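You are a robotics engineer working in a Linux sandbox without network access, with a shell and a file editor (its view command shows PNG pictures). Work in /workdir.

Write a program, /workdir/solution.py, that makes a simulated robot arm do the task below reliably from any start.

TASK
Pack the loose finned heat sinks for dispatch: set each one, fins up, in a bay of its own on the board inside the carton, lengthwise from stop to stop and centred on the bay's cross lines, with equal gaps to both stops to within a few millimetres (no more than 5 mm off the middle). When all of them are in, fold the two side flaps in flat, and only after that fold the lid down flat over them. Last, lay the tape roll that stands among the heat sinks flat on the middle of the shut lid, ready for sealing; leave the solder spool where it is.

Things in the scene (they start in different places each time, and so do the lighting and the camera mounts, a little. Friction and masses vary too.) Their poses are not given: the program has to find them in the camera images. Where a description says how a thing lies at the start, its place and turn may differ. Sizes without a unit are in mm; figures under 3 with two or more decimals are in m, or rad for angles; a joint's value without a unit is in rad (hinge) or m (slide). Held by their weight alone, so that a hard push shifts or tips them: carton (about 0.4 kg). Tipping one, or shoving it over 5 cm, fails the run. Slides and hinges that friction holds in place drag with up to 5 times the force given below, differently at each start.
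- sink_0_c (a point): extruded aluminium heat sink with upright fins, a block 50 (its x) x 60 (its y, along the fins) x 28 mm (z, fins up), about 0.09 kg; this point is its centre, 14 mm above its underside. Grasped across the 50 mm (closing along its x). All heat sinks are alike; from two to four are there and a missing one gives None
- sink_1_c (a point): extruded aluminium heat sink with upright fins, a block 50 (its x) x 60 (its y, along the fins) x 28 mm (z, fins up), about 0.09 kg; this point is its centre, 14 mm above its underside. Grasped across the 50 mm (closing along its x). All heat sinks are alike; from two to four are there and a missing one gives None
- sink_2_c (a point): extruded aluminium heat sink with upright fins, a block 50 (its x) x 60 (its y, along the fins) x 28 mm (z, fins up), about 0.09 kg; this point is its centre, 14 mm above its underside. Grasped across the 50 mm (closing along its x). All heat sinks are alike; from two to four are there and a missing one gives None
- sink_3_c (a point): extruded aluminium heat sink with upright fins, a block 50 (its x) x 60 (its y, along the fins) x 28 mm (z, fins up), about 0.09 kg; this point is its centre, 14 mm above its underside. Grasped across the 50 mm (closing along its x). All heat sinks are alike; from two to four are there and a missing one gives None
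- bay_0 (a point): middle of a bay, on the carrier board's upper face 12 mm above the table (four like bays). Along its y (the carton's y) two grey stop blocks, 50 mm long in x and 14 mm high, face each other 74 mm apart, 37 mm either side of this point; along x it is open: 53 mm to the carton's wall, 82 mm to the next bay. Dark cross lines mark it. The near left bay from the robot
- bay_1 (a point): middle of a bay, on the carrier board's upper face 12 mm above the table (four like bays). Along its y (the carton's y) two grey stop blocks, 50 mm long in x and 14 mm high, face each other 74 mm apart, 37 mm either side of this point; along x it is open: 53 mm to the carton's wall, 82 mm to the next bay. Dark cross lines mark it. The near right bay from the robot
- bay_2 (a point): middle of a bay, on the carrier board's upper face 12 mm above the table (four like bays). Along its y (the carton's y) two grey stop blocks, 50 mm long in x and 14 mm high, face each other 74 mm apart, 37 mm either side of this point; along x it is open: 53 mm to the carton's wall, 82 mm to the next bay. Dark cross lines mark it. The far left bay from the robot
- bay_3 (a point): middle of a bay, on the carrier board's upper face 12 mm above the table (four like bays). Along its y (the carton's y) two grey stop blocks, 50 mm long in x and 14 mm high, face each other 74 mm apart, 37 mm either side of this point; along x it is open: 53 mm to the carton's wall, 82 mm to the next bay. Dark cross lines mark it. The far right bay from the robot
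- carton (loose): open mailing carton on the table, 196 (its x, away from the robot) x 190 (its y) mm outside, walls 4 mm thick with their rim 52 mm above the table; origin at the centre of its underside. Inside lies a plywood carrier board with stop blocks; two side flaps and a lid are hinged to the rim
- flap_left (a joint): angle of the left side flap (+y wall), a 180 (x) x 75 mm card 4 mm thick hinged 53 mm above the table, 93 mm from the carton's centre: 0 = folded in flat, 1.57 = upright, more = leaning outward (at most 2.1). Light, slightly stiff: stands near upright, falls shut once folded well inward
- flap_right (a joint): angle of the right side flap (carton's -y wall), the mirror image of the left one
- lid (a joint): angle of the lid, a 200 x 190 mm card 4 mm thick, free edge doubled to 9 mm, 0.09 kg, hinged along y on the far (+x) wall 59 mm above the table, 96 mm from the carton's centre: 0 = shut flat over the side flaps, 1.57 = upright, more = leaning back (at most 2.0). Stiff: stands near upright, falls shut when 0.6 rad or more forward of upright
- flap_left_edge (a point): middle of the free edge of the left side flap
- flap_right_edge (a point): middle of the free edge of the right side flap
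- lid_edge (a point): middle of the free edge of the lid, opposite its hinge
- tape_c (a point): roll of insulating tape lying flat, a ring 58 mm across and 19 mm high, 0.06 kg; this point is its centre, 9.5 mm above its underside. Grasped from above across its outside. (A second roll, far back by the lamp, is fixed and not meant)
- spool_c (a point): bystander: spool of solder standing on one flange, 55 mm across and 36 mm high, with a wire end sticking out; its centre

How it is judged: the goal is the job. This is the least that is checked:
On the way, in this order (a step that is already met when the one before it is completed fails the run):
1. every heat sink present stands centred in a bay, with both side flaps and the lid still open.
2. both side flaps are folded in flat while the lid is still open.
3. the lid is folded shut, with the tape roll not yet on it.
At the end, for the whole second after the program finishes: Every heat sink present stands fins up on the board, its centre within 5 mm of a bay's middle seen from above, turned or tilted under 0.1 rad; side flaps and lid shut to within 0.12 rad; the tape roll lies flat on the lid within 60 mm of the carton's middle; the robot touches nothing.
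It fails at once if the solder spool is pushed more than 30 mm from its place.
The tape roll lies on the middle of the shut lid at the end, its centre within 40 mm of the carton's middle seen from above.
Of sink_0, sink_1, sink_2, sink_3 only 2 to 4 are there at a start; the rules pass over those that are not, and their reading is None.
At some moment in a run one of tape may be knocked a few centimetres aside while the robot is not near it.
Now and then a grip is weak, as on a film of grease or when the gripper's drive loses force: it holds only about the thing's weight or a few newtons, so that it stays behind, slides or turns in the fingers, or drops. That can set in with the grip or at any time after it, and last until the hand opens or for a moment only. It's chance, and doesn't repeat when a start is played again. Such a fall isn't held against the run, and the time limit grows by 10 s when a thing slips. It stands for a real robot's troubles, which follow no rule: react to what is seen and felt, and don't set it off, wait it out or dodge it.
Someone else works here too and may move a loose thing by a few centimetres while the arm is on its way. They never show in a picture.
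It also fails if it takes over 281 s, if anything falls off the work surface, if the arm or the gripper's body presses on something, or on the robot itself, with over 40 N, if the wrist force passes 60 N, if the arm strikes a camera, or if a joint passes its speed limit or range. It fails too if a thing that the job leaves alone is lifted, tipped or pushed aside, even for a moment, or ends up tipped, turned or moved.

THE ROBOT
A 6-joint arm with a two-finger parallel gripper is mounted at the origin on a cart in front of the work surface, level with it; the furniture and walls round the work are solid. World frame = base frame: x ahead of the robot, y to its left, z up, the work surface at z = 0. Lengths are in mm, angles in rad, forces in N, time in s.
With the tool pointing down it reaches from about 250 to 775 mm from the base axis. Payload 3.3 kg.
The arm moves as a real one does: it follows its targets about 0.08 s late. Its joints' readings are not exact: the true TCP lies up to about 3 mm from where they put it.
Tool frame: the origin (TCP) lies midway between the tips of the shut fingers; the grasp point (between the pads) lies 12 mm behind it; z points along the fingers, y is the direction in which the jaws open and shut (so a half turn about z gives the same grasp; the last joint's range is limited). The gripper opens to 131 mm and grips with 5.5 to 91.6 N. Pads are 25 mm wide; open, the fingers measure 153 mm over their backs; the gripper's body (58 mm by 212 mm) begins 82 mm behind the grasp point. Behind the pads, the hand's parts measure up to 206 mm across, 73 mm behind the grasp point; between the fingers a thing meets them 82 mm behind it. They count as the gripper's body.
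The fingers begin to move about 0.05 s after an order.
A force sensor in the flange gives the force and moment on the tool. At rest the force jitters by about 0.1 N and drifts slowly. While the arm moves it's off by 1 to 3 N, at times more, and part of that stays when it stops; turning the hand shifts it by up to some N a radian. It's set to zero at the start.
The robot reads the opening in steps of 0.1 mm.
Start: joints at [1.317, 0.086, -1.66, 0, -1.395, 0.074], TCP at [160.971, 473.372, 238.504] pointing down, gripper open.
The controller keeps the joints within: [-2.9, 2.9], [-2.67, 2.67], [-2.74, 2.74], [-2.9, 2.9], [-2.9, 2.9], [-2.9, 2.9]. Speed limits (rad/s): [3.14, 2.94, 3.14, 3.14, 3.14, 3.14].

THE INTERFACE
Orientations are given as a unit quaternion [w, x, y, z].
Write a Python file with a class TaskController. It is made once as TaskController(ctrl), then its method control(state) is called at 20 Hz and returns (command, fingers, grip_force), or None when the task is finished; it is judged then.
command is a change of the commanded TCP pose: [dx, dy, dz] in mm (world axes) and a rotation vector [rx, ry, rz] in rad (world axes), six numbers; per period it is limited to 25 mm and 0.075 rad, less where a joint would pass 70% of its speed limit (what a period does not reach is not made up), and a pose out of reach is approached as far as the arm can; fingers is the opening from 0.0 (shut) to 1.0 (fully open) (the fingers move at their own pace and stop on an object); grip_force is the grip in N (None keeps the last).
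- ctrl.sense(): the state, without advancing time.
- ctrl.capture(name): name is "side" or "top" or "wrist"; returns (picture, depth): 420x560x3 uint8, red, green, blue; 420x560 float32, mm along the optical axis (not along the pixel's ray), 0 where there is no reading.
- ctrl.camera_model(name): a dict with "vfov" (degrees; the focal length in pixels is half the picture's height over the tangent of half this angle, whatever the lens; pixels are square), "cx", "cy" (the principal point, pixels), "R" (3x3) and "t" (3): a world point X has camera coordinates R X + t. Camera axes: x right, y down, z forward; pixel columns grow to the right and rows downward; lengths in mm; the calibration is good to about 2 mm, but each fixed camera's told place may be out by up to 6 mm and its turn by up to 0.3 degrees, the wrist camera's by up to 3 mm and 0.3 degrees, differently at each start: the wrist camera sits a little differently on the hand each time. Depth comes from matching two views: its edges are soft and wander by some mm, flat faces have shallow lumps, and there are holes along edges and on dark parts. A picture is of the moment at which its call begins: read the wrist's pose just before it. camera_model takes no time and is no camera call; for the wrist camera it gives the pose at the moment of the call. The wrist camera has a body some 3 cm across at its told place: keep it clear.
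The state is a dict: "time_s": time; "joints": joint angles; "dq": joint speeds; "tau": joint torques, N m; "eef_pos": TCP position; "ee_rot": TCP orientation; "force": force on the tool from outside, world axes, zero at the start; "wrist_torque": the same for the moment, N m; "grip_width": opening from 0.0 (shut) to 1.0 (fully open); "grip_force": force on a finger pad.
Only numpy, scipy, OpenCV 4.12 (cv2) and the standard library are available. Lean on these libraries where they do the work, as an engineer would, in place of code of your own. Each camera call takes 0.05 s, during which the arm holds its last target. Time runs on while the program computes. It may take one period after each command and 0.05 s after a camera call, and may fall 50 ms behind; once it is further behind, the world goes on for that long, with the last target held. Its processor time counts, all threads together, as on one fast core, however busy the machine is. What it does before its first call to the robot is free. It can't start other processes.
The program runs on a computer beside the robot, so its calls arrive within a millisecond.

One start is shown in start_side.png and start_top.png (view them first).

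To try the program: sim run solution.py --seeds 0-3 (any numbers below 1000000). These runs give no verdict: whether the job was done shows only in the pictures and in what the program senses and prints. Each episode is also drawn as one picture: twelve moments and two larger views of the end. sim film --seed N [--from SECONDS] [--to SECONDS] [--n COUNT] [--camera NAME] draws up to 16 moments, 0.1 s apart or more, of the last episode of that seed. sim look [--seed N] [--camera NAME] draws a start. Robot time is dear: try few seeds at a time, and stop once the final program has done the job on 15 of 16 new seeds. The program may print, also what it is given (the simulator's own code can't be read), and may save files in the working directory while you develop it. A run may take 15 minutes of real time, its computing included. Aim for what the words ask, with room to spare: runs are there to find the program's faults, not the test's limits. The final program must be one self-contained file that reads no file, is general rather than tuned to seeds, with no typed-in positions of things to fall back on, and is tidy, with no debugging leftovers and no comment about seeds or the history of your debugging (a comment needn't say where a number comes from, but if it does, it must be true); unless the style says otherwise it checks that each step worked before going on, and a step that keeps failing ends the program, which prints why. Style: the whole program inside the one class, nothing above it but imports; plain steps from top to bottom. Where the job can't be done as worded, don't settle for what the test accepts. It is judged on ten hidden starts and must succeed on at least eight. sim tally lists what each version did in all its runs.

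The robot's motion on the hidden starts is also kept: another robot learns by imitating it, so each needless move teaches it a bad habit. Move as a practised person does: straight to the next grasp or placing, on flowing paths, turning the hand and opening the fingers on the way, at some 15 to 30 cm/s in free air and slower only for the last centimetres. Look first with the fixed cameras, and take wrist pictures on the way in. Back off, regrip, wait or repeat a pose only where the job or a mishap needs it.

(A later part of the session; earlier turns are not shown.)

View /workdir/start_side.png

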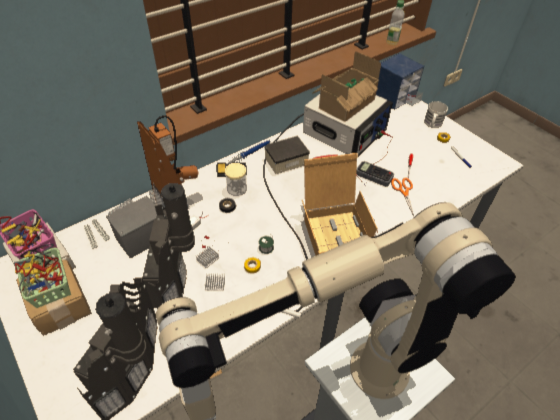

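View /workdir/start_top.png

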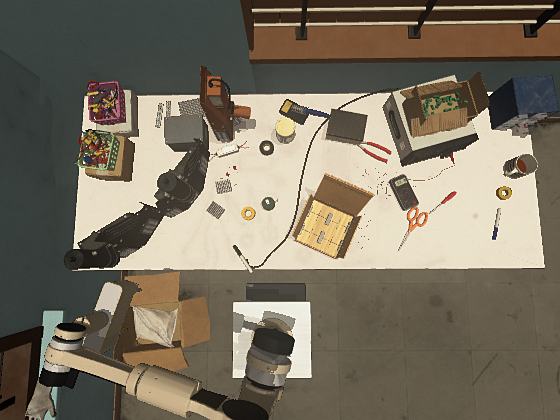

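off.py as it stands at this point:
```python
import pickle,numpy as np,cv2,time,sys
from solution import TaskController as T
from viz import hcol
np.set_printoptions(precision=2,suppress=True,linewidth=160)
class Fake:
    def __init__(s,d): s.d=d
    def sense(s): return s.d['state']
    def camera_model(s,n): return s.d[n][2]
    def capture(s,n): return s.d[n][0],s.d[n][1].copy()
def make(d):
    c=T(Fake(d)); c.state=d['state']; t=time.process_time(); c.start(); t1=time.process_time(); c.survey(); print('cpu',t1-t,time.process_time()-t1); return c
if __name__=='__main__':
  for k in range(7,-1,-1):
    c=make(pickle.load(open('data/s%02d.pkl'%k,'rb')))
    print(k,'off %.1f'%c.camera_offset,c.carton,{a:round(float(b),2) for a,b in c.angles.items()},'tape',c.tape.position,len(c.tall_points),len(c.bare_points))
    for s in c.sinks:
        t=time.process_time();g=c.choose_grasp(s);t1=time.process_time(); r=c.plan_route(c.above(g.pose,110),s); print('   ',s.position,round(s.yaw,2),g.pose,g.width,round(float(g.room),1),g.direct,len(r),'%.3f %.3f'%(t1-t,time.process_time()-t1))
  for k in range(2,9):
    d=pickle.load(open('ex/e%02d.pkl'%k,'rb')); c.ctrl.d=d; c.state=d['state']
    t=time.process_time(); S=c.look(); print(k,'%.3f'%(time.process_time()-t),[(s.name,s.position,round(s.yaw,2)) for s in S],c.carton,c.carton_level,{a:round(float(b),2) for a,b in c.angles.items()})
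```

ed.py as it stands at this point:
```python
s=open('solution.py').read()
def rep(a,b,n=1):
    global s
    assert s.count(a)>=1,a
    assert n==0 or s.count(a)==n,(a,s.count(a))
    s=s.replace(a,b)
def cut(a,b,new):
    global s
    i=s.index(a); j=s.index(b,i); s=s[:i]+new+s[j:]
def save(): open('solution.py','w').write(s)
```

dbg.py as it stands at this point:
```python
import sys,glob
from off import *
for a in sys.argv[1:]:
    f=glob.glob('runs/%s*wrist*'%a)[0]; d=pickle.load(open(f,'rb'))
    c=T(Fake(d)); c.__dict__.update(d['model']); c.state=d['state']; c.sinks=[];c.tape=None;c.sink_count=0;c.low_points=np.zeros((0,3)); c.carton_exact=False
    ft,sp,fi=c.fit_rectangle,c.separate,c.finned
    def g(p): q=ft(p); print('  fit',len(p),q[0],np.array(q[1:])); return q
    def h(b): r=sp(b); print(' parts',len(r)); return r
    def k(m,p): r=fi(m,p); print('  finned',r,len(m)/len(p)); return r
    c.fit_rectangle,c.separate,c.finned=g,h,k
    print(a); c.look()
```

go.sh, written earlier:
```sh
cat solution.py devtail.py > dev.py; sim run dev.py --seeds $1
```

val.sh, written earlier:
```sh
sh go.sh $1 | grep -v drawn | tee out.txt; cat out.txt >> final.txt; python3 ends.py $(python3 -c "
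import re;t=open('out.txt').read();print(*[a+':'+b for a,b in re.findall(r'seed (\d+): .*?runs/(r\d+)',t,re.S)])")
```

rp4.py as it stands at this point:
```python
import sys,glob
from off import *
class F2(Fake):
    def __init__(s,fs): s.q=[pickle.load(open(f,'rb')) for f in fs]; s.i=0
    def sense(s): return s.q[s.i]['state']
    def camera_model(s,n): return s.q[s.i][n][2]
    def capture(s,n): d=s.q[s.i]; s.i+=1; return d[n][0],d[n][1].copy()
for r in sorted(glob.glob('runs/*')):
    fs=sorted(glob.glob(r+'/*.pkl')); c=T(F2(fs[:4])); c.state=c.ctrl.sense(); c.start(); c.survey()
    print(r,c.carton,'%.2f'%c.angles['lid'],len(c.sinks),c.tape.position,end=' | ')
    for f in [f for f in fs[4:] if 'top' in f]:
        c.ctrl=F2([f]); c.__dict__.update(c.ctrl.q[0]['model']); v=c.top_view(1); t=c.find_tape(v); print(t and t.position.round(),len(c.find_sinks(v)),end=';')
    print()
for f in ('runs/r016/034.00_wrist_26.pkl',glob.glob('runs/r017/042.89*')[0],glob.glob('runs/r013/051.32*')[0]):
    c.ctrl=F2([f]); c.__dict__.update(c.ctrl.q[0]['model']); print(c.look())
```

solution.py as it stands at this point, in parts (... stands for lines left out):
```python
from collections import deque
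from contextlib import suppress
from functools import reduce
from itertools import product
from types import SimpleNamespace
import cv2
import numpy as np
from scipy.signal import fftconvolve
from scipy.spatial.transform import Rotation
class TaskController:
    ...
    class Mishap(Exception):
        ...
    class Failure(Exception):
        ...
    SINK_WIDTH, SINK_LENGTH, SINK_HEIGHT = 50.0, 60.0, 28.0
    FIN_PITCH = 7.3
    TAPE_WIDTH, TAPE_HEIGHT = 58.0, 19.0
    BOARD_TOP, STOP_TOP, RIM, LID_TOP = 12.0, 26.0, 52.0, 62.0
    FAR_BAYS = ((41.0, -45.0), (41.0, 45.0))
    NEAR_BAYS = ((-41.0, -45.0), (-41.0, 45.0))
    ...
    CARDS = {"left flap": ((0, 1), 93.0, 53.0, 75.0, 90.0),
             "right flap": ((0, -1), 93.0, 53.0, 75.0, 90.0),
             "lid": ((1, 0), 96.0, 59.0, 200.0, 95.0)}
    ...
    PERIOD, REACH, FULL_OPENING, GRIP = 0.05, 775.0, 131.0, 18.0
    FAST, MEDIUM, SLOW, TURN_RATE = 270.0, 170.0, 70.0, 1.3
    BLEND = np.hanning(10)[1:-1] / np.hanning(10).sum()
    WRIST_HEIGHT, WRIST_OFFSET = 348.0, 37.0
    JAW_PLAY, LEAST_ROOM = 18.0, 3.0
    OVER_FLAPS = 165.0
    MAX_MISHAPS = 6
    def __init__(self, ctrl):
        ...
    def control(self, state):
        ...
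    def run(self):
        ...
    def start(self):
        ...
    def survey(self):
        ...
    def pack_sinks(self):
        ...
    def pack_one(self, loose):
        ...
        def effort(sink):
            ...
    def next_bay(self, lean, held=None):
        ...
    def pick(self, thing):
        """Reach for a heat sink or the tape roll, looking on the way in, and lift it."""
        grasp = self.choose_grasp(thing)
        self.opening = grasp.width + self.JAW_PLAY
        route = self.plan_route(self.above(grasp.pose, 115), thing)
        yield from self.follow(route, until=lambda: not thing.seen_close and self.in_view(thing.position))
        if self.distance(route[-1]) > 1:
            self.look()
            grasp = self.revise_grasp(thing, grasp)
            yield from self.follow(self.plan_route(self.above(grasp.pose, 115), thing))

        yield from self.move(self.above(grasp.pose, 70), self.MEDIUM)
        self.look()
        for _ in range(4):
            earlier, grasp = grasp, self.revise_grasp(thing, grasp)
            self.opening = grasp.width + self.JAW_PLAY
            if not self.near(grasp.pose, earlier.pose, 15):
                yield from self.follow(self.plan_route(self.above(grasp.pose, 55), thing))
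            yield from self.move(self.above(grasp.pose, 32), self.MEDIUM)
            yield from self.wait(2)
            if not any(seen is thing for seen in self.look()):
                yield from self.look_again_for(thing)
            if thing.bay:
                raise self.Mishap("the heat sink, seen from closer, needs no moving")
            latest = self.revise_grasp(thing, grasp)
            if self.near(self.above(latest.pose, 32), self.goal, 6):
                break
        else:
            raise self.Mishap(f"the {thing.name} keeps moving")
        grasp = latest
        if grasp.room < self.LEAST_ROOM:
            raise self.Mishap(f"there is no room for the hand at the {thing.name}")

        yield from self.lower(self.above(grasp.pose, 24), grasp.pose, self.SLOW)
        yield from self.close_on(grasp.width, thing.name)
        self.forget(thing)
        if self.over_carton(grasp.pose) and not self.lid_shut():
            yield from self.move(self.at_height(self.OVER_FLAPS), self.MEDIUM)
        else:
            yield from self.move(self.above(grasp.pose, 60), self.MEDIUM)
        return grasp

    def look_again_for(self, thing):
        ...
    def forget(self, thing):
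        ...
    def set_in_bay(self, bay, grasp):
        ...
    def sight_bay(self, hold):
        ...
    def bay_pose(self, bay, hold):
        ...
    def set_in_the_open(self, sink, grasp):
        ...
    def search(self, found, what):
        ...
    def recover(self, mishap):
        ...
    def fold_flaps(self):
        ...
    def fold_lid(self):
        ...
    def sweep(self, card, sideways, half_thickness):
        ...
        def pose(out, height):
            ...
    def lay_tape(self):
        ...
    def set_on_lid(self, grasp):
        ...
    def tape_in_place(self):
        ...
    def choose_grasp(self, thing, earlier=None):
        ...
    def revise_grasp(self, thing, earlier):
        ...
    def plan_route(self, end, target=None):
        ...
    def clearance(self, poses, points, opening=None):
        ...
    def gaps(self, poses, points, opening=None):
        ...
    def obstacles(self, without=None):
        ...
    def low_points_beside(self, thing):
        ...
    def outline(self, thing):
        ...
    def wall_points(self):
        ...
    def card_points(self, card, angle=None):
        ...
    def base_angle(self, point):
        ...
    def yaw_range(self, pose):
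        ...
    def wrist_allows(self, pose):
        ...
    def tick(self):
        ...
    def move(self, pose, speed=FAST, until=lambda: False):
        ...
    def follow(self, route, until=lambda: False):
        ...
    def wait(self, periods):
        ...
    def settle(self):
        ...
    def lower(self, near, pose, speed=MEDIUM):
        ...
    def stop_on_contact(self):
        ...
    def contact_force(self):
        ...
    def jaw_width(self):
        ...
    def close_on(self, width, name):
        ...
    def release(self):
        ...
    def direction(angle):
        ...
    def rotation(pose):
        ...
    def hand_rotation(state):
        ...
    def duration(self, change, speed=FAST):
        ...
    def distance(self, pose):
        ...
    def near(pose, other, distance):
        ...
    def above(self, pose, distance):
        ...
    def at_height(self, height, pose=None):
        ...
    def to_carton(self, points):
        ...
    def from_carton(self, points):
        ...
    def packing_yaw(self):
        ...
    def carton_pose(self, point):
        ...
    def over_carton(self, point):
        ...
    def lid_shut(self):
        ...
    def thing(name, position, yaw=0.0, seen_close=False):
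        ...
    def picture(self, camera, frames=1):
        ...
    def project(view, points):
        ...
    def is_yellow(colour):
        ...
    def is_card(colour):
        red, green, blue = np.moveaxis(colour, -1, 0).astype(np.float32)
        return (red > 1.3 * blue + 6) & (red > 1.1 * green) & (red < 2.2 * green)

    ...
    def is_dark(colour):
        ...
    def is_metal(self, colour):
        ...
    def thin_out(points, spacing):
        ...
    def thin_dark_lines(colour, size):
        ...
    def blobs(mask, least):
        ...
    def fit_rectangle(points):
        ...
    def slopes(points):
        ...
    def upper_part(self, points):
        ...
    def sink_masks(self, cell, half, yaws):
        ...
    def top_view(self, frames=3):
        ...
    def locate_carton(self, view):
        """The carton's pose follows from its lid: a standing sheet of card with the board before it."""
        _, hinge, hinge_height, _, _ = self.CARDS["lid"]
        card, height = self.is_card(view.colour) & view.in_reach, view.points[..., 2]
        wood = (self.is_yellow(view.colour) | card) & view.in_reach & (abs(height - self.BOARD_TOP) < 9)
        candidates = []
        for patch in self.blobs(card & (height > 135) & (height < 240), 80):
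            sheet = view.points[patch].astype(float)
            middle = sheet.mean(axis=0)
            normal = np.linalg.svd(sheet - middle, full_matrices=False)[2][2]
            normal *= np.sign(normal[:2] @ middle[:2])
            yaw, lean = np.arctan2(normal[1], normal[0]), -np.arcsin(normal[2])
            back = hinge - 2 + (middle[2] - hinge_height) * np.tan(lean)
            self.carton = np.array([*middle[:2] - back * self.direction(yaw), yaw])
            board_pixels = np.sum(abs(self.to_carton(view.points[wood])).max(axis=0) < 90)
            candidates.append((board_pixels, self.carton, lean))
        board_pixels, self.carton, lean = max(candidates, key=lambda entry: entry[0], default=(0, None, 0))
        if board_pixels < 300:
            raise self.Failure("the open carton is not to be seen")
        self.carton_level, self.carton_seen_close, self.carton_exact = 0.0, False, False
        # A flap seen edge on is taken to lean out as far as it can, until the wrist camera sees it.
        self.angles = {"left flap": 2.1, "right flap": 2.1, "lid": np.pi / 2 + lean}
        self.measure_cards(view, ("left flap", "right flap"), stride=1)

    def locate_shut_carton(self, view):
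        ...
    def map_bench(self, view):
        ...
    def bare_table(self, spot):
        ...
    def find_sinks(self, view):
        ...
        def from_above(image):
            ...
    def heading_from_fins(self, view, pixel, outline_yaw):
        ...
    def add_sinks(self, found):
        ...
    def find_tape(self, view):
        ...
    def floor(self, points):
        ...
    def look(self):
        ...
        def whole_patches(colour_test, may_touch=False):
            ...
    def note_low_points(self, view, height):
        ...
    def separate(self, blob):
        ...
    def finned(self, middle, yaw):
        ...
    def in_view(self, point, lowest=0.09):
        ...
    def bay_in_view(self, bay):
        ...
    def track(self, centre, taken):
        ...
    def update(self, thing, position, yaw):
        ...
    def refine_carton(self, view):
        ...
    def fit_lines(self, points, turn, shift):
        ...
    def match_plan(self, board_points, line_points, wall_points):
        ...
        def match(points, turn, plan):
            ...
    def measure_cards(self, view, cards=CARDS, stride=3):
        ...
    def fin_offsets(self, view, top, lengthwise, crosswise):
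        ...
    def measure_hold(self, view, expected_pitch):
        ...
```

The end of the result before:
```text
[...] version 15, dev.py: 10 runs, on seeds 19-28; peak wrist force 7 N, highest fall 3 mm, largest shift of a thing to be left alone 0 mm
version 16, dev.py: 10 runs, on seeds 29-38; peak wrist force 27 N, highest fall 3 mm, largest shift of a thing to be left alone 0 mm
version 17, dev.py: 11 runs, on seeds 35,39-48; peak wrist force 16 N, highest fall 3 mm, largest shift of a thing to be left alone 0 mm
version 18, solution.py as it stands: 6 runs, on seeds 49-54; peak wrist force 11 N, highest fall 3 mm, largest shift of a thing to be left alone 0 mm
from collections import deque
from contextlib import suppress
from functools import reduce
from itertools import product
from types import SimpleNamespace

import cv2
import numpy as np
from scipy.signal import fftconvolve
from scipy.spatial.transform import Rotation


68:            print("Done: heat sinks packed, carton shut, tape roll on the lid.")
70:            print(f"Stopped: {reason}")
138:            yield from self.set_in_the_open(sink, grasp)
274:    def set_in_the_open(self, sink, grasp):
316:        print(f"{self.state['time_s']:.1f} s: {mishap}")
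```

```bash
cd /workdir && cat > rp13.py <<'EOF'
import sys,glob,re
from off import *
exec(open('rp4.py').read().split('for r in')[0].replace('from off import *',''))
for r in sorted(glob.glob('runs/*'))[11:]:
    G=[np.array([float(x) for x in re.search(r'\[(.*?)\]',l).group(1).split(',')]) for l in open(r+'/log.txt') if 'picked' in l]
    G=[g for g in G if abs(g[5])>.01]
    if not G: continue
    fs=sorted(glob.glob(r+'/*.pkl')); c=T(F2(fs[:4])); c.state=c.ctrl.sense(); c.start(); c.survey(); c.opening=68
    for g in G: print(r[5:],g,c.clearance([g,g+[0,0,40,0,0,0],g+[0,0,60,0,0,0],c.above(g,60)],c.tall_points))
EOF
python3 rp13.py; awk '$1>60.2&&$1<60.9' runs/r023/traj.txt | cut -d' ' -f1-4,14-17
```

```text
r011 [448.46 268.8   11.44  -0.87   0.    -0.42] [11.17 15.04 13.51 11.17]
r011 [567.76 128.07  12.86  -1.55   0.     0.17] [49.31 49.31 51.79 59.85]
r011 [563.22 127.69  12.84  -1.54   0.     0.17] [48.92 48.92 51.39 59.54]
r012 [425.61 266.36  12.25   1.22   0.    -0.17] [43.84 43.84 43.84 43.84]
r012 [585.67 131.95  12.9   -1.05   0.     0.17] [49.49 49.49 49.49 58.8 ]
r013 [559.47 211.78  13.33  -1.34   0.     0.3 ] [16.92 16.92 18.13 35.26]
r013 [642.07 161.2    8.09  -2.02   0.     0.17] [28.46 28.46 29.53 36.25]
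r014 [435.19 274.52  12.27  -1.79   0.     0.17] [24.44 17.67 14.29 24.44]
r014 [588.84 163.8    8.17  -1.8    0.     0.17] [12.29 16.31 16.31 25.74]
r016 [539.18 208.61  13.14   0.92   0.    -0.3 ] [35.93 24.11 18.2  35.93]
r016 [472.58 294.53   9.56  -1.8    0.     0.3 ] [43.68 31.86 25.95 43.68]
r017 [674.66 177.65  10.79  -1.58   0.     0.17] [25.26 27.29 27.29 35.95]
r017 [669.19 177.44  10.72  -1.54   0.     0.17] [24.79 26.83 26.83 35.6 ]
r017 [534.62 -21.25   8.41  -1.03   0.    -0.17] [83.28 83.28 83.28 72.28]
r017 [491.63 254.92   5.58  -1.64   0.     0.17] [21.27 15.96 12.57 22.59]
r018 [628.65 157.82  15.75  -0.85   0.     0.17] [29.19 30.87 30.94 38.93]
r018 [627.1  157.23  15.75  -0.84   0.     0.17] [28.91 30.55 30.9  38.85]
r019 [624.81 147.21  13.31  -0.42   0.     0.17] [28.53 30.76 32.65 38.04]
r023 [624.86 146.92  13.31  -0.41   0.     0.17] [30.28 32.71 34.3  38.06]
r023 [535.94 211.84   9.8   -1.78   0.     0.3 ] [17.33 17.33 17.33 28.59]
r025 [601.17 138.15  14.65  -1.52   0.     0.17] [46.31 46.31 49.27 57.66]
r026 [585.7  204.84  14.73  -1.86   0.     0.3 ] [14.87 14.87 14.87 31.62]
r027 [630.94 165.53  14.85  -0.7    0.     0.17] [20.86 21.89 26.48 33.73]
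r029 [421.07 298.88   5.99   0.33   0.    -0.17] [47.56 40.79 37.41 47.56]
r034 [437.99 337.14   6.93  -0.35   0.    -0.17] [14.51  9.73  7.27 14.51]
r036 [432.11 366.4   10.64   0.29   0.    -0.17] [20.5  26.73 25.9  29.05]
r036 [636.93 133.53  11.03   0.44   0.    -0.17] [17.08 17.08 17.08 19.14]
r037 [529.55 150.3   12.6   -1.89   0.     0.17] [24.65 24.65 24.65 32.82]
r039 [562.11 239.35  11.87  -1.37   0.     0.42] [18.44 23.77 23.77 43.95]
r040 [615.72 160.18  12.42  -1.14   0.     0.17] [32.22 32.22 32.22 41.53]
r040 [437.06 345.58  11.88   0.29   0.    -0.17] [28.42 28.19 28.19 32.53]
r041 [494.96 233.87  11.24  -0.19   0.    -0.42] [22.99 20.63 12.47 36.94]
r042 [572.63 190.17  11.12  -0.14   0.    -0.42] [23.52  7.21 -0.94 23.52]
r042 [475.83 222.32  12.79  -1.32   0.     0.17] [36.97 36.97 39.35 38.61]
r044 [532.47 233.14  10.58  -0.01   0.    -0.42] [ 6.84 -4.44 -6.66  6.84]
r045 [544.79 148.65  10.17   0.11   0.    -0.3 ] [36.28 24.46 18.55 36.28]
r046 [647.35 135.81   9.71  -0.33   0.     0.17] [36.35 36.35 36.35 40.86]
r047 [445.09 256.96  11.43  -1.26   0.     0.3 ] [18.13  6.31  1.88 18.13]
r047 [441.19 254.73  11.41  -1.27   0.     0.3 ] [20.24  9.38  3.93 20.24]
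r047 [437.8  251.12  11.4   -1.27   0.     0.3 ] [22.58 12.18  7.34 22.58]
r047 [567.6  130.    11.04  -1.9    0.     0.17] [42.14 42.14 44.56 52.06]
r048 [455.21 271.8   13.39  -1.54   0.     0.3 ] [38.35 26.53 20.62 38.35]
r048 [534.74 132.66  11.85  -0.22   0.    -0.17] [23.1 23.1 23.1 23.1]
r049 [647.44 135.59   9.91  -0.32   0.     0.17] [37.33 37.33 37.33 40.84]
r050 [563.46 190.43  14.94   0.55   0.    -0.17] [11.14 11.14 11.14 20.73]
r051 [436.44 277.83  13.43  -1.11   0.     0.42] [ 13.6   -2.71 -10.86  13.6 ]
r051 [476.95 194.88  12.46   0.71   0.    -0.17] [37.22 30.46 27.07 37.22]
r053 [559.47 178.99  12.02  -0.93   0.     0.3 ] [36.49 36.49 39.41 51.95]
r056 [581.07 135.3   13.39  -1.84   0.     0.17] [45.78 45.78 45.78 55.5 ]
r058 [681.47 164.31  12.41   0.68   0.    -0.3 ] [23.3  25.04 28.57 31.08]
r059 [576.75 126.39  11.73  -1.9    0.     0.17] [48.31 48.31 48.31 57.88]
r059 [446.69 283.14  11.45  -1.55   0.     0.3 ] [43.79 31.97 26.06 43.79]
60.208 535.75 212.018 9.772 -0.088 0.719 0.363 61.529
60.258 535.762 212.031 9.776 -0.128 0.935 0.215 54.986
60.308 535.752 212.027 9.773 -0.196 0.636 0.225 54.861
60.358 535.762 212.028 9.766 0.142 0.627 -0.055 54.861
60.408 535.75 212.019 9.769 0.038 0.793 0.264 54.861
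60.458 535.751 212.018 9.776 -0.007 0.508 -1.012 54.861
60.508 535.993 212.118 10.578 1.014 0.806 -1.758 54.861
60.558 535.264 212.328 13.304 0.033 1.714 -1.902 54.861
60.608 533.904 211.519 18.222 -0.514 2.418 -1.24 54.861
60.658 533.191 209.408 25.25 -0.085 2.702 -2.339 54.861
60.758 533.905 205.084 39.642 0.625 1.756 -0.179 54.861
60.808 533.354 203.089 44.784 0.047 2.942 -2.122 54.861
60.858 532.01 199.601 50.85 -1.316 1.448 -1.776 54.861
```

```bash
cd /workdir && cat > p24.py <<'EOF'
from ed import *
rep('''            yield from self.move(self.above(grasp.pose, 60), self.MEDIUM)
        return grasp
''','''            yield from self.move(self.lift_pose(grasp.pose), self.MEDIUM)
        return grasp

    def lift_pose(self, pose):
        """Back along the fingers, or straight up if a leaning hand would drag its load into a neighbour."""
        straight_up = pose + [0, 0, 60, 0, 0, 0]
        obstacles = self.obstacles()
        distances = np.hypot(*(obstacles[obstacles[:, 2] <= 62, :2] - self.above(pose, 40)[:2]).T)
        if distances.min() < 43 and self.clearance([straight_up], self.tall_points)[0] > 4:
            return straight_up
        return self.above(pose, 60)
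''')
save()
EOF
python3 p24.py; awk 'length>115{print FILENAME": "FNR": "length}' solution.py; md5sum solution.py; sh go.sh 14; sim tally | tail -2; r=$(ls -d runs/* | tail -1); grep picked $r/log.txt | tail -1 | cut -c1-200; t=$(grep picked $r/log.txt | tail -1 | cut -d' ' -f1); awk -v t=$t '$1>t-.3&&$1<t+.35' $r/traj.txt | cut -d' ' -f1-4,14-17
```

```text
5ba3da4cfde980534c88e2c72ba4018a  solution.py
seed 14: ran (53.06 s, 0.06 s of it while the program computed)
  peaks (forces smoothed over 0.04 s; joint_speed as a share of its limit): {'wrist_N': 3.73, 'joint_speed': 0.4}; upsets: ['tape knocked at 21.6 s']
  printed:
    runs/r060
    23.0 s: the load slipped out of the fingers
    Done: heat sinks packed, carton shut, tape roll on the lid.
    n 4 err [array([ 0.11,  0.64, -0.  ]), array([0.17, 0.88, 0.  ]), array([0.86, 0.08, 0.01]), array([ 0.56,  0.51, -0.  ])] tape [0.74 0.31] [-0.01 -0.02  0.04]
seed 14 drawn, picture: /workdir/pics/film_76_14.png
1 run
version 19, dev.py: 1 runs, on seeds 14; peak wrist force 4 N, highest fall 2 mm, largest shift of a thing to be left alone 1 mm
The program as it stands hasn't run.
48.06 picked namespace(pose=array([535.75, 211.75,   9.83,  -1.78,   0.  ,   0.3 ]), height=8.4, width=58.0, direct=True, cost=np.float64(2.511514663696289), room=np.float64(9.953941345214844))
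47.808 535.568 211.858 9.472 0.463 0.697 0.167 54.861
47.858 535.571 211.863 9.489 0.64 0.82 -0.25 54.861
47.908 535.75 211.942 10.149 0.792 0.111 -0.945 54.861
47.958 534.795 212.105 12.51 0.898 0.555 -1.803 54.861
48.008 533.024 211.766 16.917 -0.04 0.935 -2.872 54.861
48.058 532.046 211.228 23.674 -0.108 0.625 -1.916 54.861
48.158 535.052 211.599 39.675 1.054 1.366 -0.5 54.861
48.208 535.733 211.856 45.845 1.764 0.844 -0.707 54.861
48.258 534.688 211.584 52.51 0.636 2.475 -1.31 54.861
48.308 533.673 209.944 59.546 1.492 3.652 -1.031 54.861
48.358 533.886 205.747 66.736 1.415 3.502 -0.776 54.861
48.408 534.245 198.176 72.792 1.253 3.002 -0.6 54.861
```

```bash
cd /workdir && rm -f final.txt; sh val.sh 55-59
```

View /workdir/pics/a.png

```text
seed 55: ran (46.59 s, 0.14 s of it while the program computed)
  peaks (forces smoothed over 0.04 s; joint_speed as a share of its limit): {'wrist_N': 3.84, 'joint_speed': 0.36}; upsets: ['sink_0 was moved 21 mm at 1.9 s']
  printed:
    runs/r064
    Done: heat sinks packed, carton shut, tape roll on the lid.
    n 4 err [array([-0.31,  1.02,  0.01]), array([-1.04,  0.14, -0.  ]), array([ 0.91,  1.3 , -0.01]), array([0.25, 0.55, 0.01])] tape [-0.5 -0.7] [-0.01 -0.03  0.04]
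seed 56: ran (38.9 s, 0.05 s of it while the program computed)
  peaks (forces smoothed over 0.04 s; joint_speed as a share of its limit): {'wrist_N': 3.66, 'joint_speed': 0.33}
  printed:
    runs/r062
    Done: heat sinks packed, carton shut, tape roll on the lid.
    n 3 err [array([0.23, 0.69, 0.  ]), array([ 0.5 , -0.23,  0.02]), array([ 0.36,  0.57, -0.01])] tape [-0.51 -0.08] [ 0.01 -0.    0.03]
seed 57: ran (46.6 s, 0.05 s of it while the program computed)
  peaks (forces smoothed over 0.04 s; joint_speed as a share of its limit): {'wrist_N': 3.94, 'joint_speed': 0.39}
  printed:
    runs/r063
    Done: heat sinks packed, carton shut, tape roll on the lid.
    n 4 err [array([-0.83,  1.47, -0.02]), array([-0.68,  0.38, -0.  ]), array([ 1.11,  0.19, -0.01]), array([ 1.19,  1.22, -0.  ])] tape [0.4 0.8] [0.02 0.01 0.04]
seed 58: ran (32.7 s, 0.15 s of it while the program computed)
  peaks (forces smoothed over 0.04 s; joint_speed as a share of its limit): {'wrist_N': 3.73, 'joint_speed': 0.33}; upsets: ['carton was moved 17 mm at 5.2 s']
  printed:
    runs/r061
    Done: heat sinks packed, carton shut, tape roll on the lid.
    n 2 err [array([0.04, 0.78, 0.01]), array([0.11, 0.84, 0.01])] tape [-0.3  1.6] [ 0.01 -0.    0.04]
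seed 59: stopped at 0.31 s: the program stopped with an error, or used up its computing time (0.31 s, 0.11 s of it while the program computed)
  peaks (forces smoothed over 0.04 s; joint_speed as a share of its limit): {'wrist_N': 0.02, 'joint_speed': 0.0}
  printed:
    Traceback (most recent call last):
      File "/workdir/dev.py", line 1336, in control
        r=super().control(st)
      File "/workdir/dev.py", line 56, in control
        return next(self.steps, None)
      File "/workdir/dev.py", line 1362, in run
        print('n',s.sink_count,'err',[np.r_[s.to_carton(k.position)-k.bay,np.sin(k.yaw-s.packing_yaw())] if k.bay else None for k in s.sinks],'tape',s.tape and s.to_carton(s.tape.position),np.array(list(s.angles.values())))
                  ^^^^^^^^^^^^
    AttributeError: 'TaskController' object has no attribute 'sink_count'
    runs/r065
    Stopped: the open carton is not to be seen
5 run
Traceback (most recent call last):
  File "/workdir/ends.py", line 5, in <module>
    seed,r=a.split(':'); f=sorted(glob.glob('pics/film_*_%s.png'%seed),key=lambda f:int(f.split('_')[1]))[-1]; im=cv2.imread(f)[675:]
                           ~~~~~~~~~~~~~~~~~~~~~~~~~~~~~~~~~~~~~~~~~~~~~~~~~~~~~~~~~~~~~~~~~~~~~~~~~~~~~~^^^^
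IndexError: list index out of range
```

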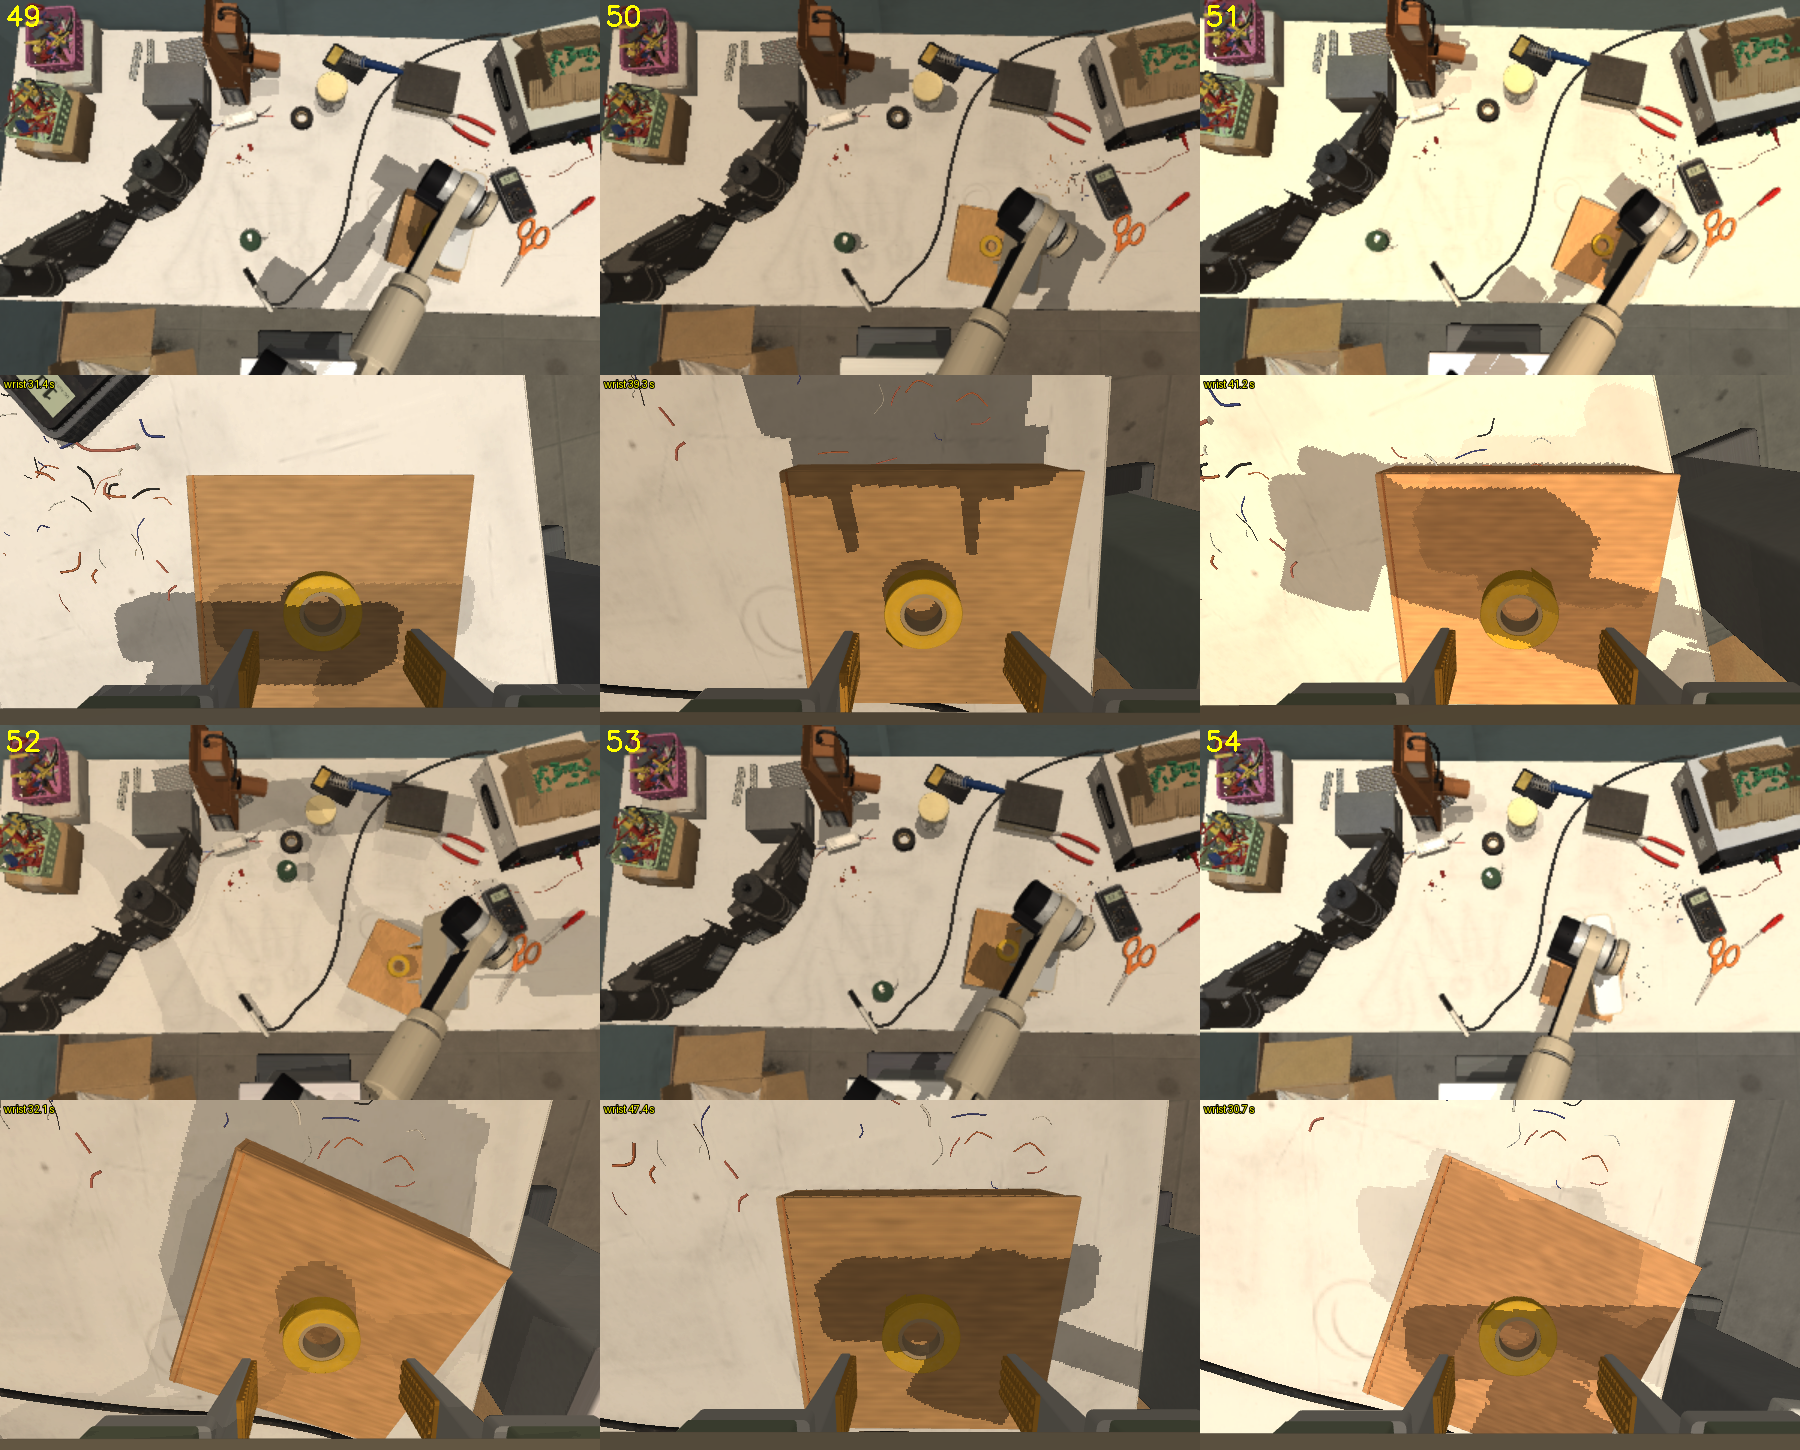

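```bash
cd /workdir && cat > dbg6.py <<'EOF'
import sys,glob
from off import *
exec(open('rp4.py').read().split('for r in')[0].replace('from off import *',''))
fs=sorted(glob.glob('runs/r065/*.pkl')); c=T(F2(fs[:4])); c.state=c.ctrl.sense(); c.start(); v=c.top_view()
card=c.is_card(v.colour)&v.in_reach; h=v.points[...,2]
wood=(c.is_yellow(v.colour)|card)&v.in_reach&(abs(h-12)<9)
m=v.colour[...,::-1].copy(); m[card&(h>135)&(h<240)]=(0,0,255); m[wood]=(0,255,0)
print([len(p[0]) for p in c.blobs(card&(h>135)&(h<240),20)],wood.sum())
try: c.locate_carton(v)
except Exception as e: print(e,c.carton)
S=np.s_[130:320,230:450]
cv2.imwrite('pics/a.png',cv2.resize(np.hstack([v.colour[...,::-1][S],m[S],hcol(np.nan_to_num(h),np.isfinite(h)*1.,-10,250)[S]]),None,fx=3,fy=3,interpolation=0))
t=(h>135)&(h<240)&v.in_reach&(v.points[...,1]<-100); print(np.percentile(v.colour[t],[10,50,90],axis=0),t.sum())
EOF
python3 dbg6.py
```

View /workdir/pics/a.png

```text
[448] 493
the open carton is not to be seen [ 428.1  -236.71   -0.32]
[[ 93.7  64.   35.7]
 [108.   74.   42. ]
 [111.   77.   44.3]] 448
```

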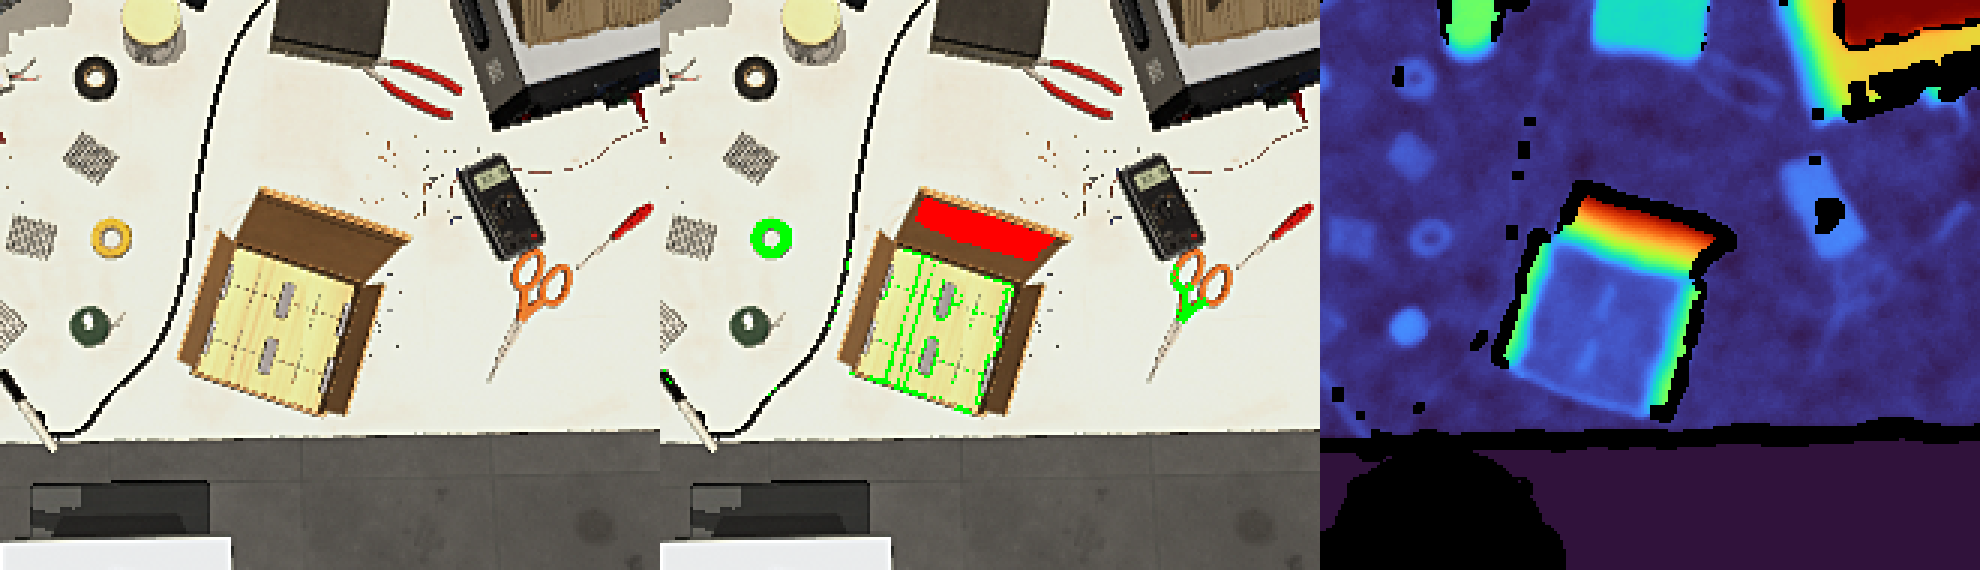

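```bash
cd /workdir && cp solution.py before13.py && cat > p25.py <<'EOF'
from ed import *
rep('''        wood = (self.is_yellow(view.colour) | card) & view.in_reach & (abs(height - self.BOARD_TOP) < 9)
''','''        board = ~self.is_dark(view.colour) & view.in_reach & (abs(height - self.BOARD_TOP) < 7)
''')
rep('view.points[wood]','view.points[board]')
rep('(red > 1.1 * green) & (red < 2.2 * green)','(red > 0.95 * green) & (red < 2.2 * green)')
save()
EOF
python3 p25.py; sed 's/^            candidates.append((board_pixels.*/&; self.B.append(int(board_pixels))/' solution.py > sol_dbg.py; cat > rp14.py <<'EOF'
import sys,glob
from off import *
from sol_dbg import TaskController as T
import before13
exec(open('rp4.py').read().split('for r in')[0].replace('from off import *',''))
def gain(F,g):
    for d in F.q:
        for n in('top','wrist'):
            if n in d: p,z,m=d[n]; d[n]=(np.minimum(p*g,np.percentile(p,99.9,axis=(0,1)) if p.max()>235 and g>1 and np.percentile(p,90)>225 else 255).astype(np.uint8),z,m)
    return F
seen=set();B=[]
for r in sorted(glob.glob('runs/*'))[9:]:
    fs=sorted(glob.glob(r+'/*.pkl')); o=[]
    for g in (1.,.7,1.25):
        c=T(gain(F2(fs[:4]),g)); c.B=[]; c.state=c.ctrl.sense()
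        try: c.start(); c.survey(); o.append((len(c.sinks),*np.round(c.carton[:2])))
        except Exception as e: o.append(str(e))
        if g==1: B.append(sorted(c.B)); k=tuple(np.round(c.tape.position/5))
    if k in seen: continue
    seen.add(k)
    if any(isinstance(x,str) or x[0]!=o[0][0] or abs(x[1]-o[0][1])>4 for x in o): print(r,'survey',o)
    # shut lid and tape from the wrist
    W=[f for f in fs if 'wrist' in f][1:]
    if len(W)<5: continue
    for g in (1.,.7,1.25):
        c.ctrl=gain(F2([W[-1]]),g); m=c.ctrl.q[0]['model']; c.__dict__.update(m); c.angles=dict(m['angles']); c.tape=None
        if not c.lid_shut() or c.held_width: break
        c.angles['lid']=9; c.measure_cards(c.picture('wrist'),['lid']); a=c.angles['lid']; c.angles['lid']=0; c.ctrl.i=0; S=c.look()
        if a>.09 or not S: print(r,g,'lid %.2f'%a,len(S))
print(len(seen),'true min',min(b[-1] for b in B),'false',[b[:-1] for b in B if len(b)>1])
EOF
python3 rp14.py
```

```text
50 true min 1485 false []
```

```bash
cd /workdir && python3 - <<'EOF'
import glob
from off import *
import before13
w=0
for f in sorted(glob.glob('runs/r0[3-6]*/*wrist*')):
    d=pickle.load(open(f,'rb'))
    if d['model']['carton'] is None or d['state']['eef_pos'][1]>-60: continue
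    A=[]
    for K in (T,before13.TaskController):
        c=K(Fake(d)); c.__dict__.update(d['model']); c.angles=dict(c.angles); c.measure_cards(c.picture('wrist')); A.append(np.array(list(c.angles.values())))
    w=max(w,abs(A[0]-A[1]).max())
print('largest change of a card angle',w)
EOF
md5sum solution.py; rm -f final.txt; sh val.sh 59-63
```

View /workdir/pics/a.png

```text
largest change of a card angle 0
72aef0f4f49e4d5ae475a9de438fd549  solution.py
seed 59: ran (45.27 s, 0.07 s of it while the program computed)
  peaks (forces smoothed over 0.04 s; joint_speed as a share of its limit): {'wrist_N': 3.97, 'joint_speed': 0.36}; upsets: ['sink_0 was moved 15 mm at 1.7 s', 'tape knocked at 29.3 s']
  printed:
    runs/r066
    Done: heat sinks packed, carton shut, tape roll on the lid.
    n 4 err [array([-0.94,  0.56,  0.02]), array([-0.64,  0.56,  0.02]), array([ 0.62,  0.82, -0.02]), array([ 1.81,  0.99, -0.01])] tape [-0.24  1.58] [-0.01 -0.02  0.04]
seed 60: ran (36.45 s)
  peaks (forces smoothed over 0.04 s; joint_speed as a share of its limit): {'wrist_N': 3.99, 'joint_speed': 0.33}
  printed:
    runs/r067
    27.4 s: the load slipped out of the fingers
    34.5 s: the tape roll does not lie on the middle of the lid
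    Done: heat sinks packed, carton shut, tape roll on the lid.
    n 2 err [array([-0.65,  0.55, -0.01]), array([-1.37,  1.03,  0.01])] tape [-0.69  0.35] [ 0.01 -0.    0.04]
seed 61: ran (29.92 s, 0.07 s of it while the program computed)
  peaks (forces smoothed over 0.04 s; joint_speed as a share of its limit): {'wrist_N': 3.66, 'joint_speed': 0.33}; upsets: ['sink_0 was moved 24 mm at 2.5 s', 'tape knocked at 10.0 s']
  printed:
    runs/r069
    Done: heat sinks packed, carton shut, tape roll on the lid.
    n 2 err [array([0.46, 1.33, 0.01]), array([ 0.58,  0.31, -0.  ])] tape [-0.68  0.39] [ 0.01 -0.    0.01]
seed 62: ran (46.63 s, 0.07 s of it while the program computed)
  peaks (forces smoothed over 0.04 s; joint_speed as a share of its limit): {'wrist_N': 4.53, 'joint_speed': 0.44}; upsets: ['sink_0 was moved 25 mm at 4.2 s', 'tape knocked at 32.0 s']
  printed:
    runs/r068
    Done: heat sinks packed, carton shut, tape roll on the lid.
    n 4 err [array([-0.66,  1.84, -0.01]), array([-1.83,  0.92,  0.01]), array([-1.3 ,  0.48,  0.  ]), array([ 0.21, -0.3 ,  0.  ])] tape [-0.19  0.24] [-0.01 -0.02  0.04]
seed 63: ran (38.23 s, 0.08 s of it while the program computed)
  peaks (forces smoothed over 0.04 s; joint_speed as a share of its limit): {'wrist_N': 3.85, 'joint_speed': 0.32}; upsets: ['sink_0 was moved 30 mm at 2.7 s']
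  printed:
    runs/r070
    Done: heat sinks packed, carton shut, tape roll on the lid.
    n 3 err [array([-0.97,  0.49,  0.02]), array([-0.02,  0.1 ,  0.01]), array([-0.32,  0.3 , -0.01])] tape [-0.73  0.17] [-0.01 -0.01  0.01]
5 run
```

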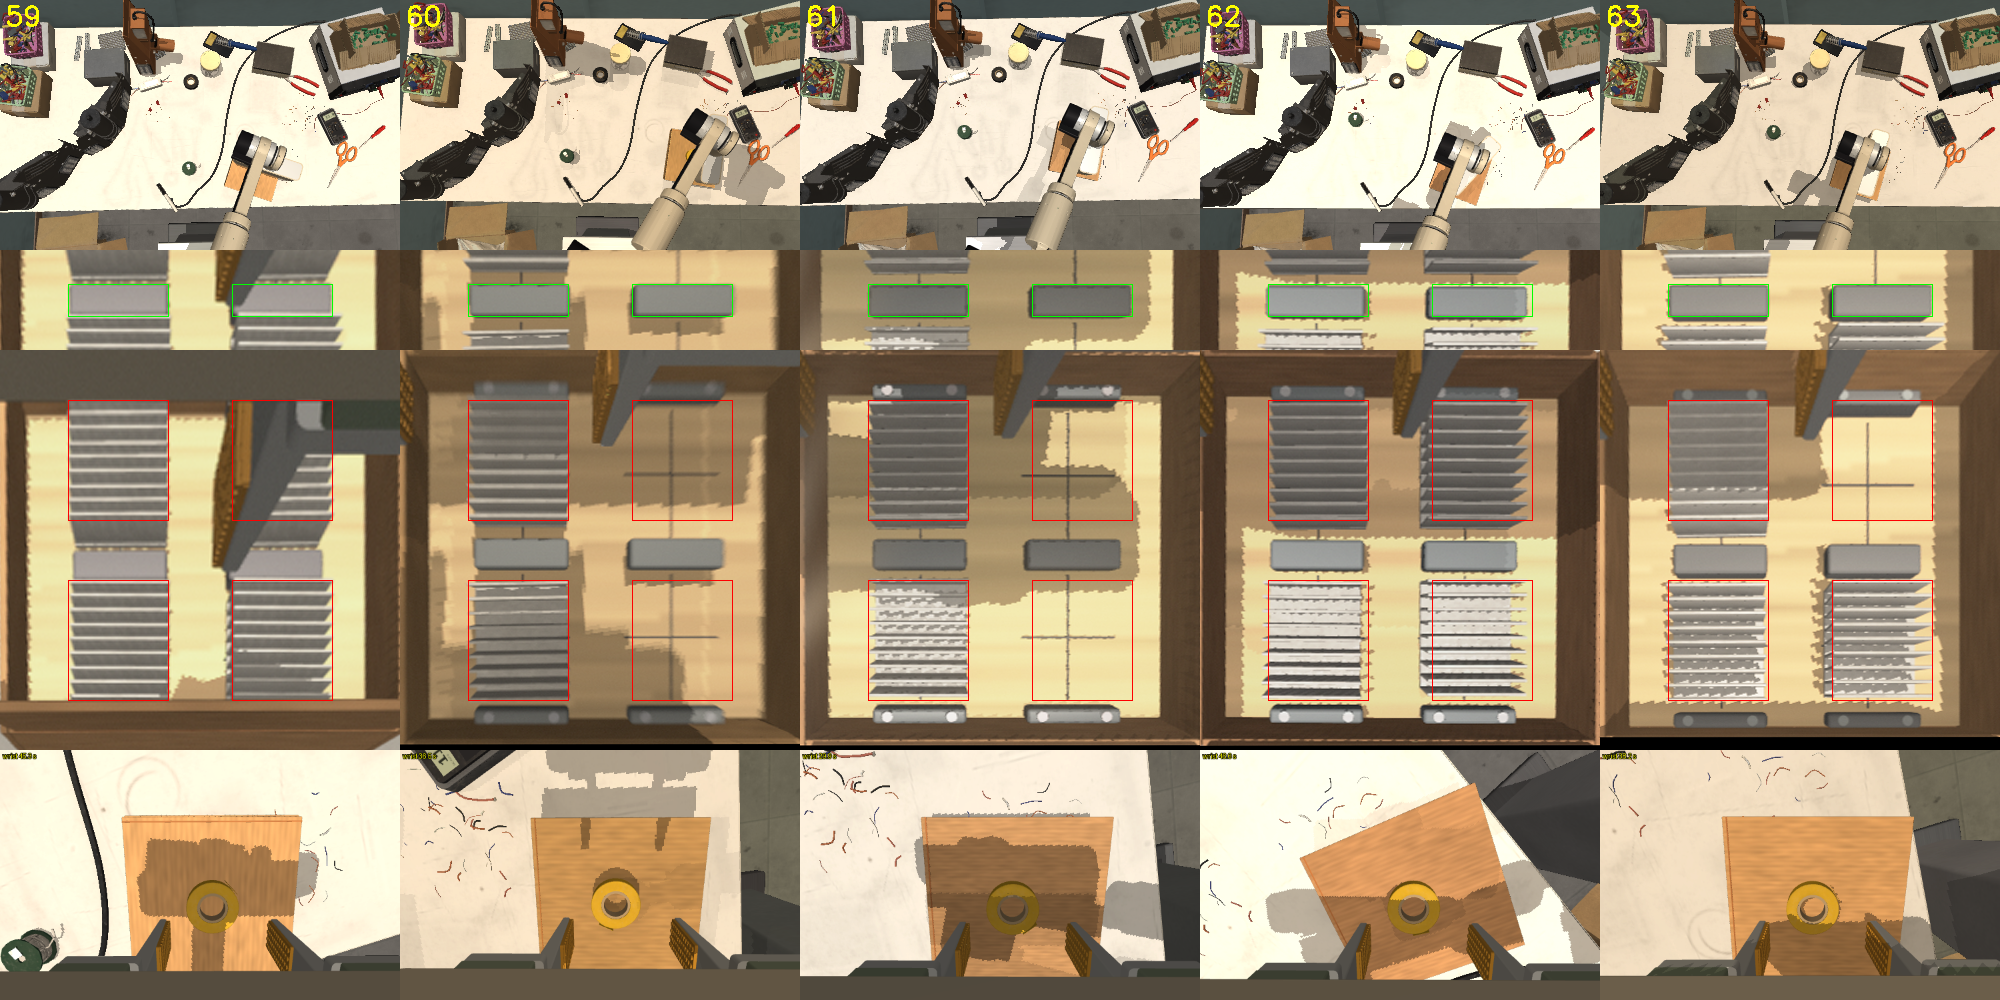

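```bash
cd /workdir && tail -12 runs/r067/log.txt | cut -c1-200; f=$(ls runs/r067/*wrist* | tail -2 | head -1 | cut -c6-16); python3 dbg.py $f; python3 - <<'EOF'
import glob
from off import *
L=[]
for f in sorted(glob.glob('runs/r0[1-7]*/*wrist*')):
    d=pickle.load(open(f,'rb'))
    if d['model']['held_width'] or d['model']['carton'] is None: continue
    c=T(Fake(d)); c.__dict__.update(d['model']); c.state=d['state']; c.sinks=[];c.tape=None;c.sink_count=0;c.low_points=np.zeros((0,3)); c.carton_exact=c.carton_seen_close=False
    if not c.lid_shut(): continue
    fr=c.fit_rectangle
    def g(p):
        q=fr(p); F=sys._getframe(1)
        if F.f_code.co_name=='whole_patches' and not F.f_locals['may_touch']: L.append((round(q[3],1),round(q[2],1),f[5:16]))
        return q
    c.fit_rectangle=g; c.look()
L.sort(); print(len(L)); [print(*l) for l in L[:22]]; print(np.median([l[0] for l in L]),max(l[1] for l in L))
EOF
```

```text
28.10 look [503.39 215.61 111.48] [('t', array([497.28, 217.05,   0.05]), 0.0, None, '')]
28.10 route [array([497.28, 217.05, 121.05,  -1.74,   0.  ,   0.  ])] 0.005
28.45 look [500.33 217.16 112.08] [('t', array([497.28, 217.05,   0.06]), 0.0, None, '')]
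28.80 look [498.01 217.35  69.08] [('t', array([497.59, 216.36,   0.06]), 0.0, None, '')]
29.70 close [497.59 216.36   6.06  -1.74   0.     0.  ]
29.95 closed 54.734791889007475
30.30 picked namespace(pose=array([497.59, 216.36,   6.06,  -1.74,   0.  ,   0.  ]), height=6, width=58.0, direct=True, cost=np.float64(0.0), room=np.float64(17.601463317871094))
30.30 route [array([ 460.34, -343.76,  113.92,   -1.74,    0.  ,    0.  ])] 0.012
33.50 release [ 460.34 -343.76   68.92   -1.74    0.      0.  ] [ 0.34 -0.84  0.41] [-4.24  3.07 -0.36]
34.55 look [ 461.04 -343.73  148.76] []
34.55 MISHAP the tape roll does not lie on the middle of the lid
35.10 look [ 461.45 -343.97  165.95] [('t', array([ 459.72, -343.3 ,   62.69]), 0.0, None, array([-0.69,  0.35]))]
r067/034.55
  fit 2180 [ 459.97 -343.92] [ 1.39 50.61 47.94]
  fit 1503 [ 623.39 -519.96] [ 3.   54.93 26.9 ]
 parts 1
173
5.5 78.0 r064/039.84
39.1 52.0 r017/042.89
47.3 50.0 r025/036.65
47.4 50.5 r061/025.25
47.5 50.3 r037/025.65
47.7 50.1 r069/023.82
47.9 50.6 r067/034.55
48.0 49.1 r043/025.35
48.0 51.7 r036/056.27
48.1 48.3 r016/034.95
48.1 51.7 r041/048.24
48.3 50.3 r067/028.80
48.5 50.9 r028/033.67
48.6 50.5 r026/038.46
48.6 50.6 r031/024.81
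48.6 51.3 r036/050.32
48.7 49.5 r029/024.88
48.7 49.9 r016/029.30
48.7 50.5 r043/031.25
48.7 50.8 r048/045.90
48.7 50.9 r067/028.10
48.7 51.0 r014/038.73
49.5 78.0
```

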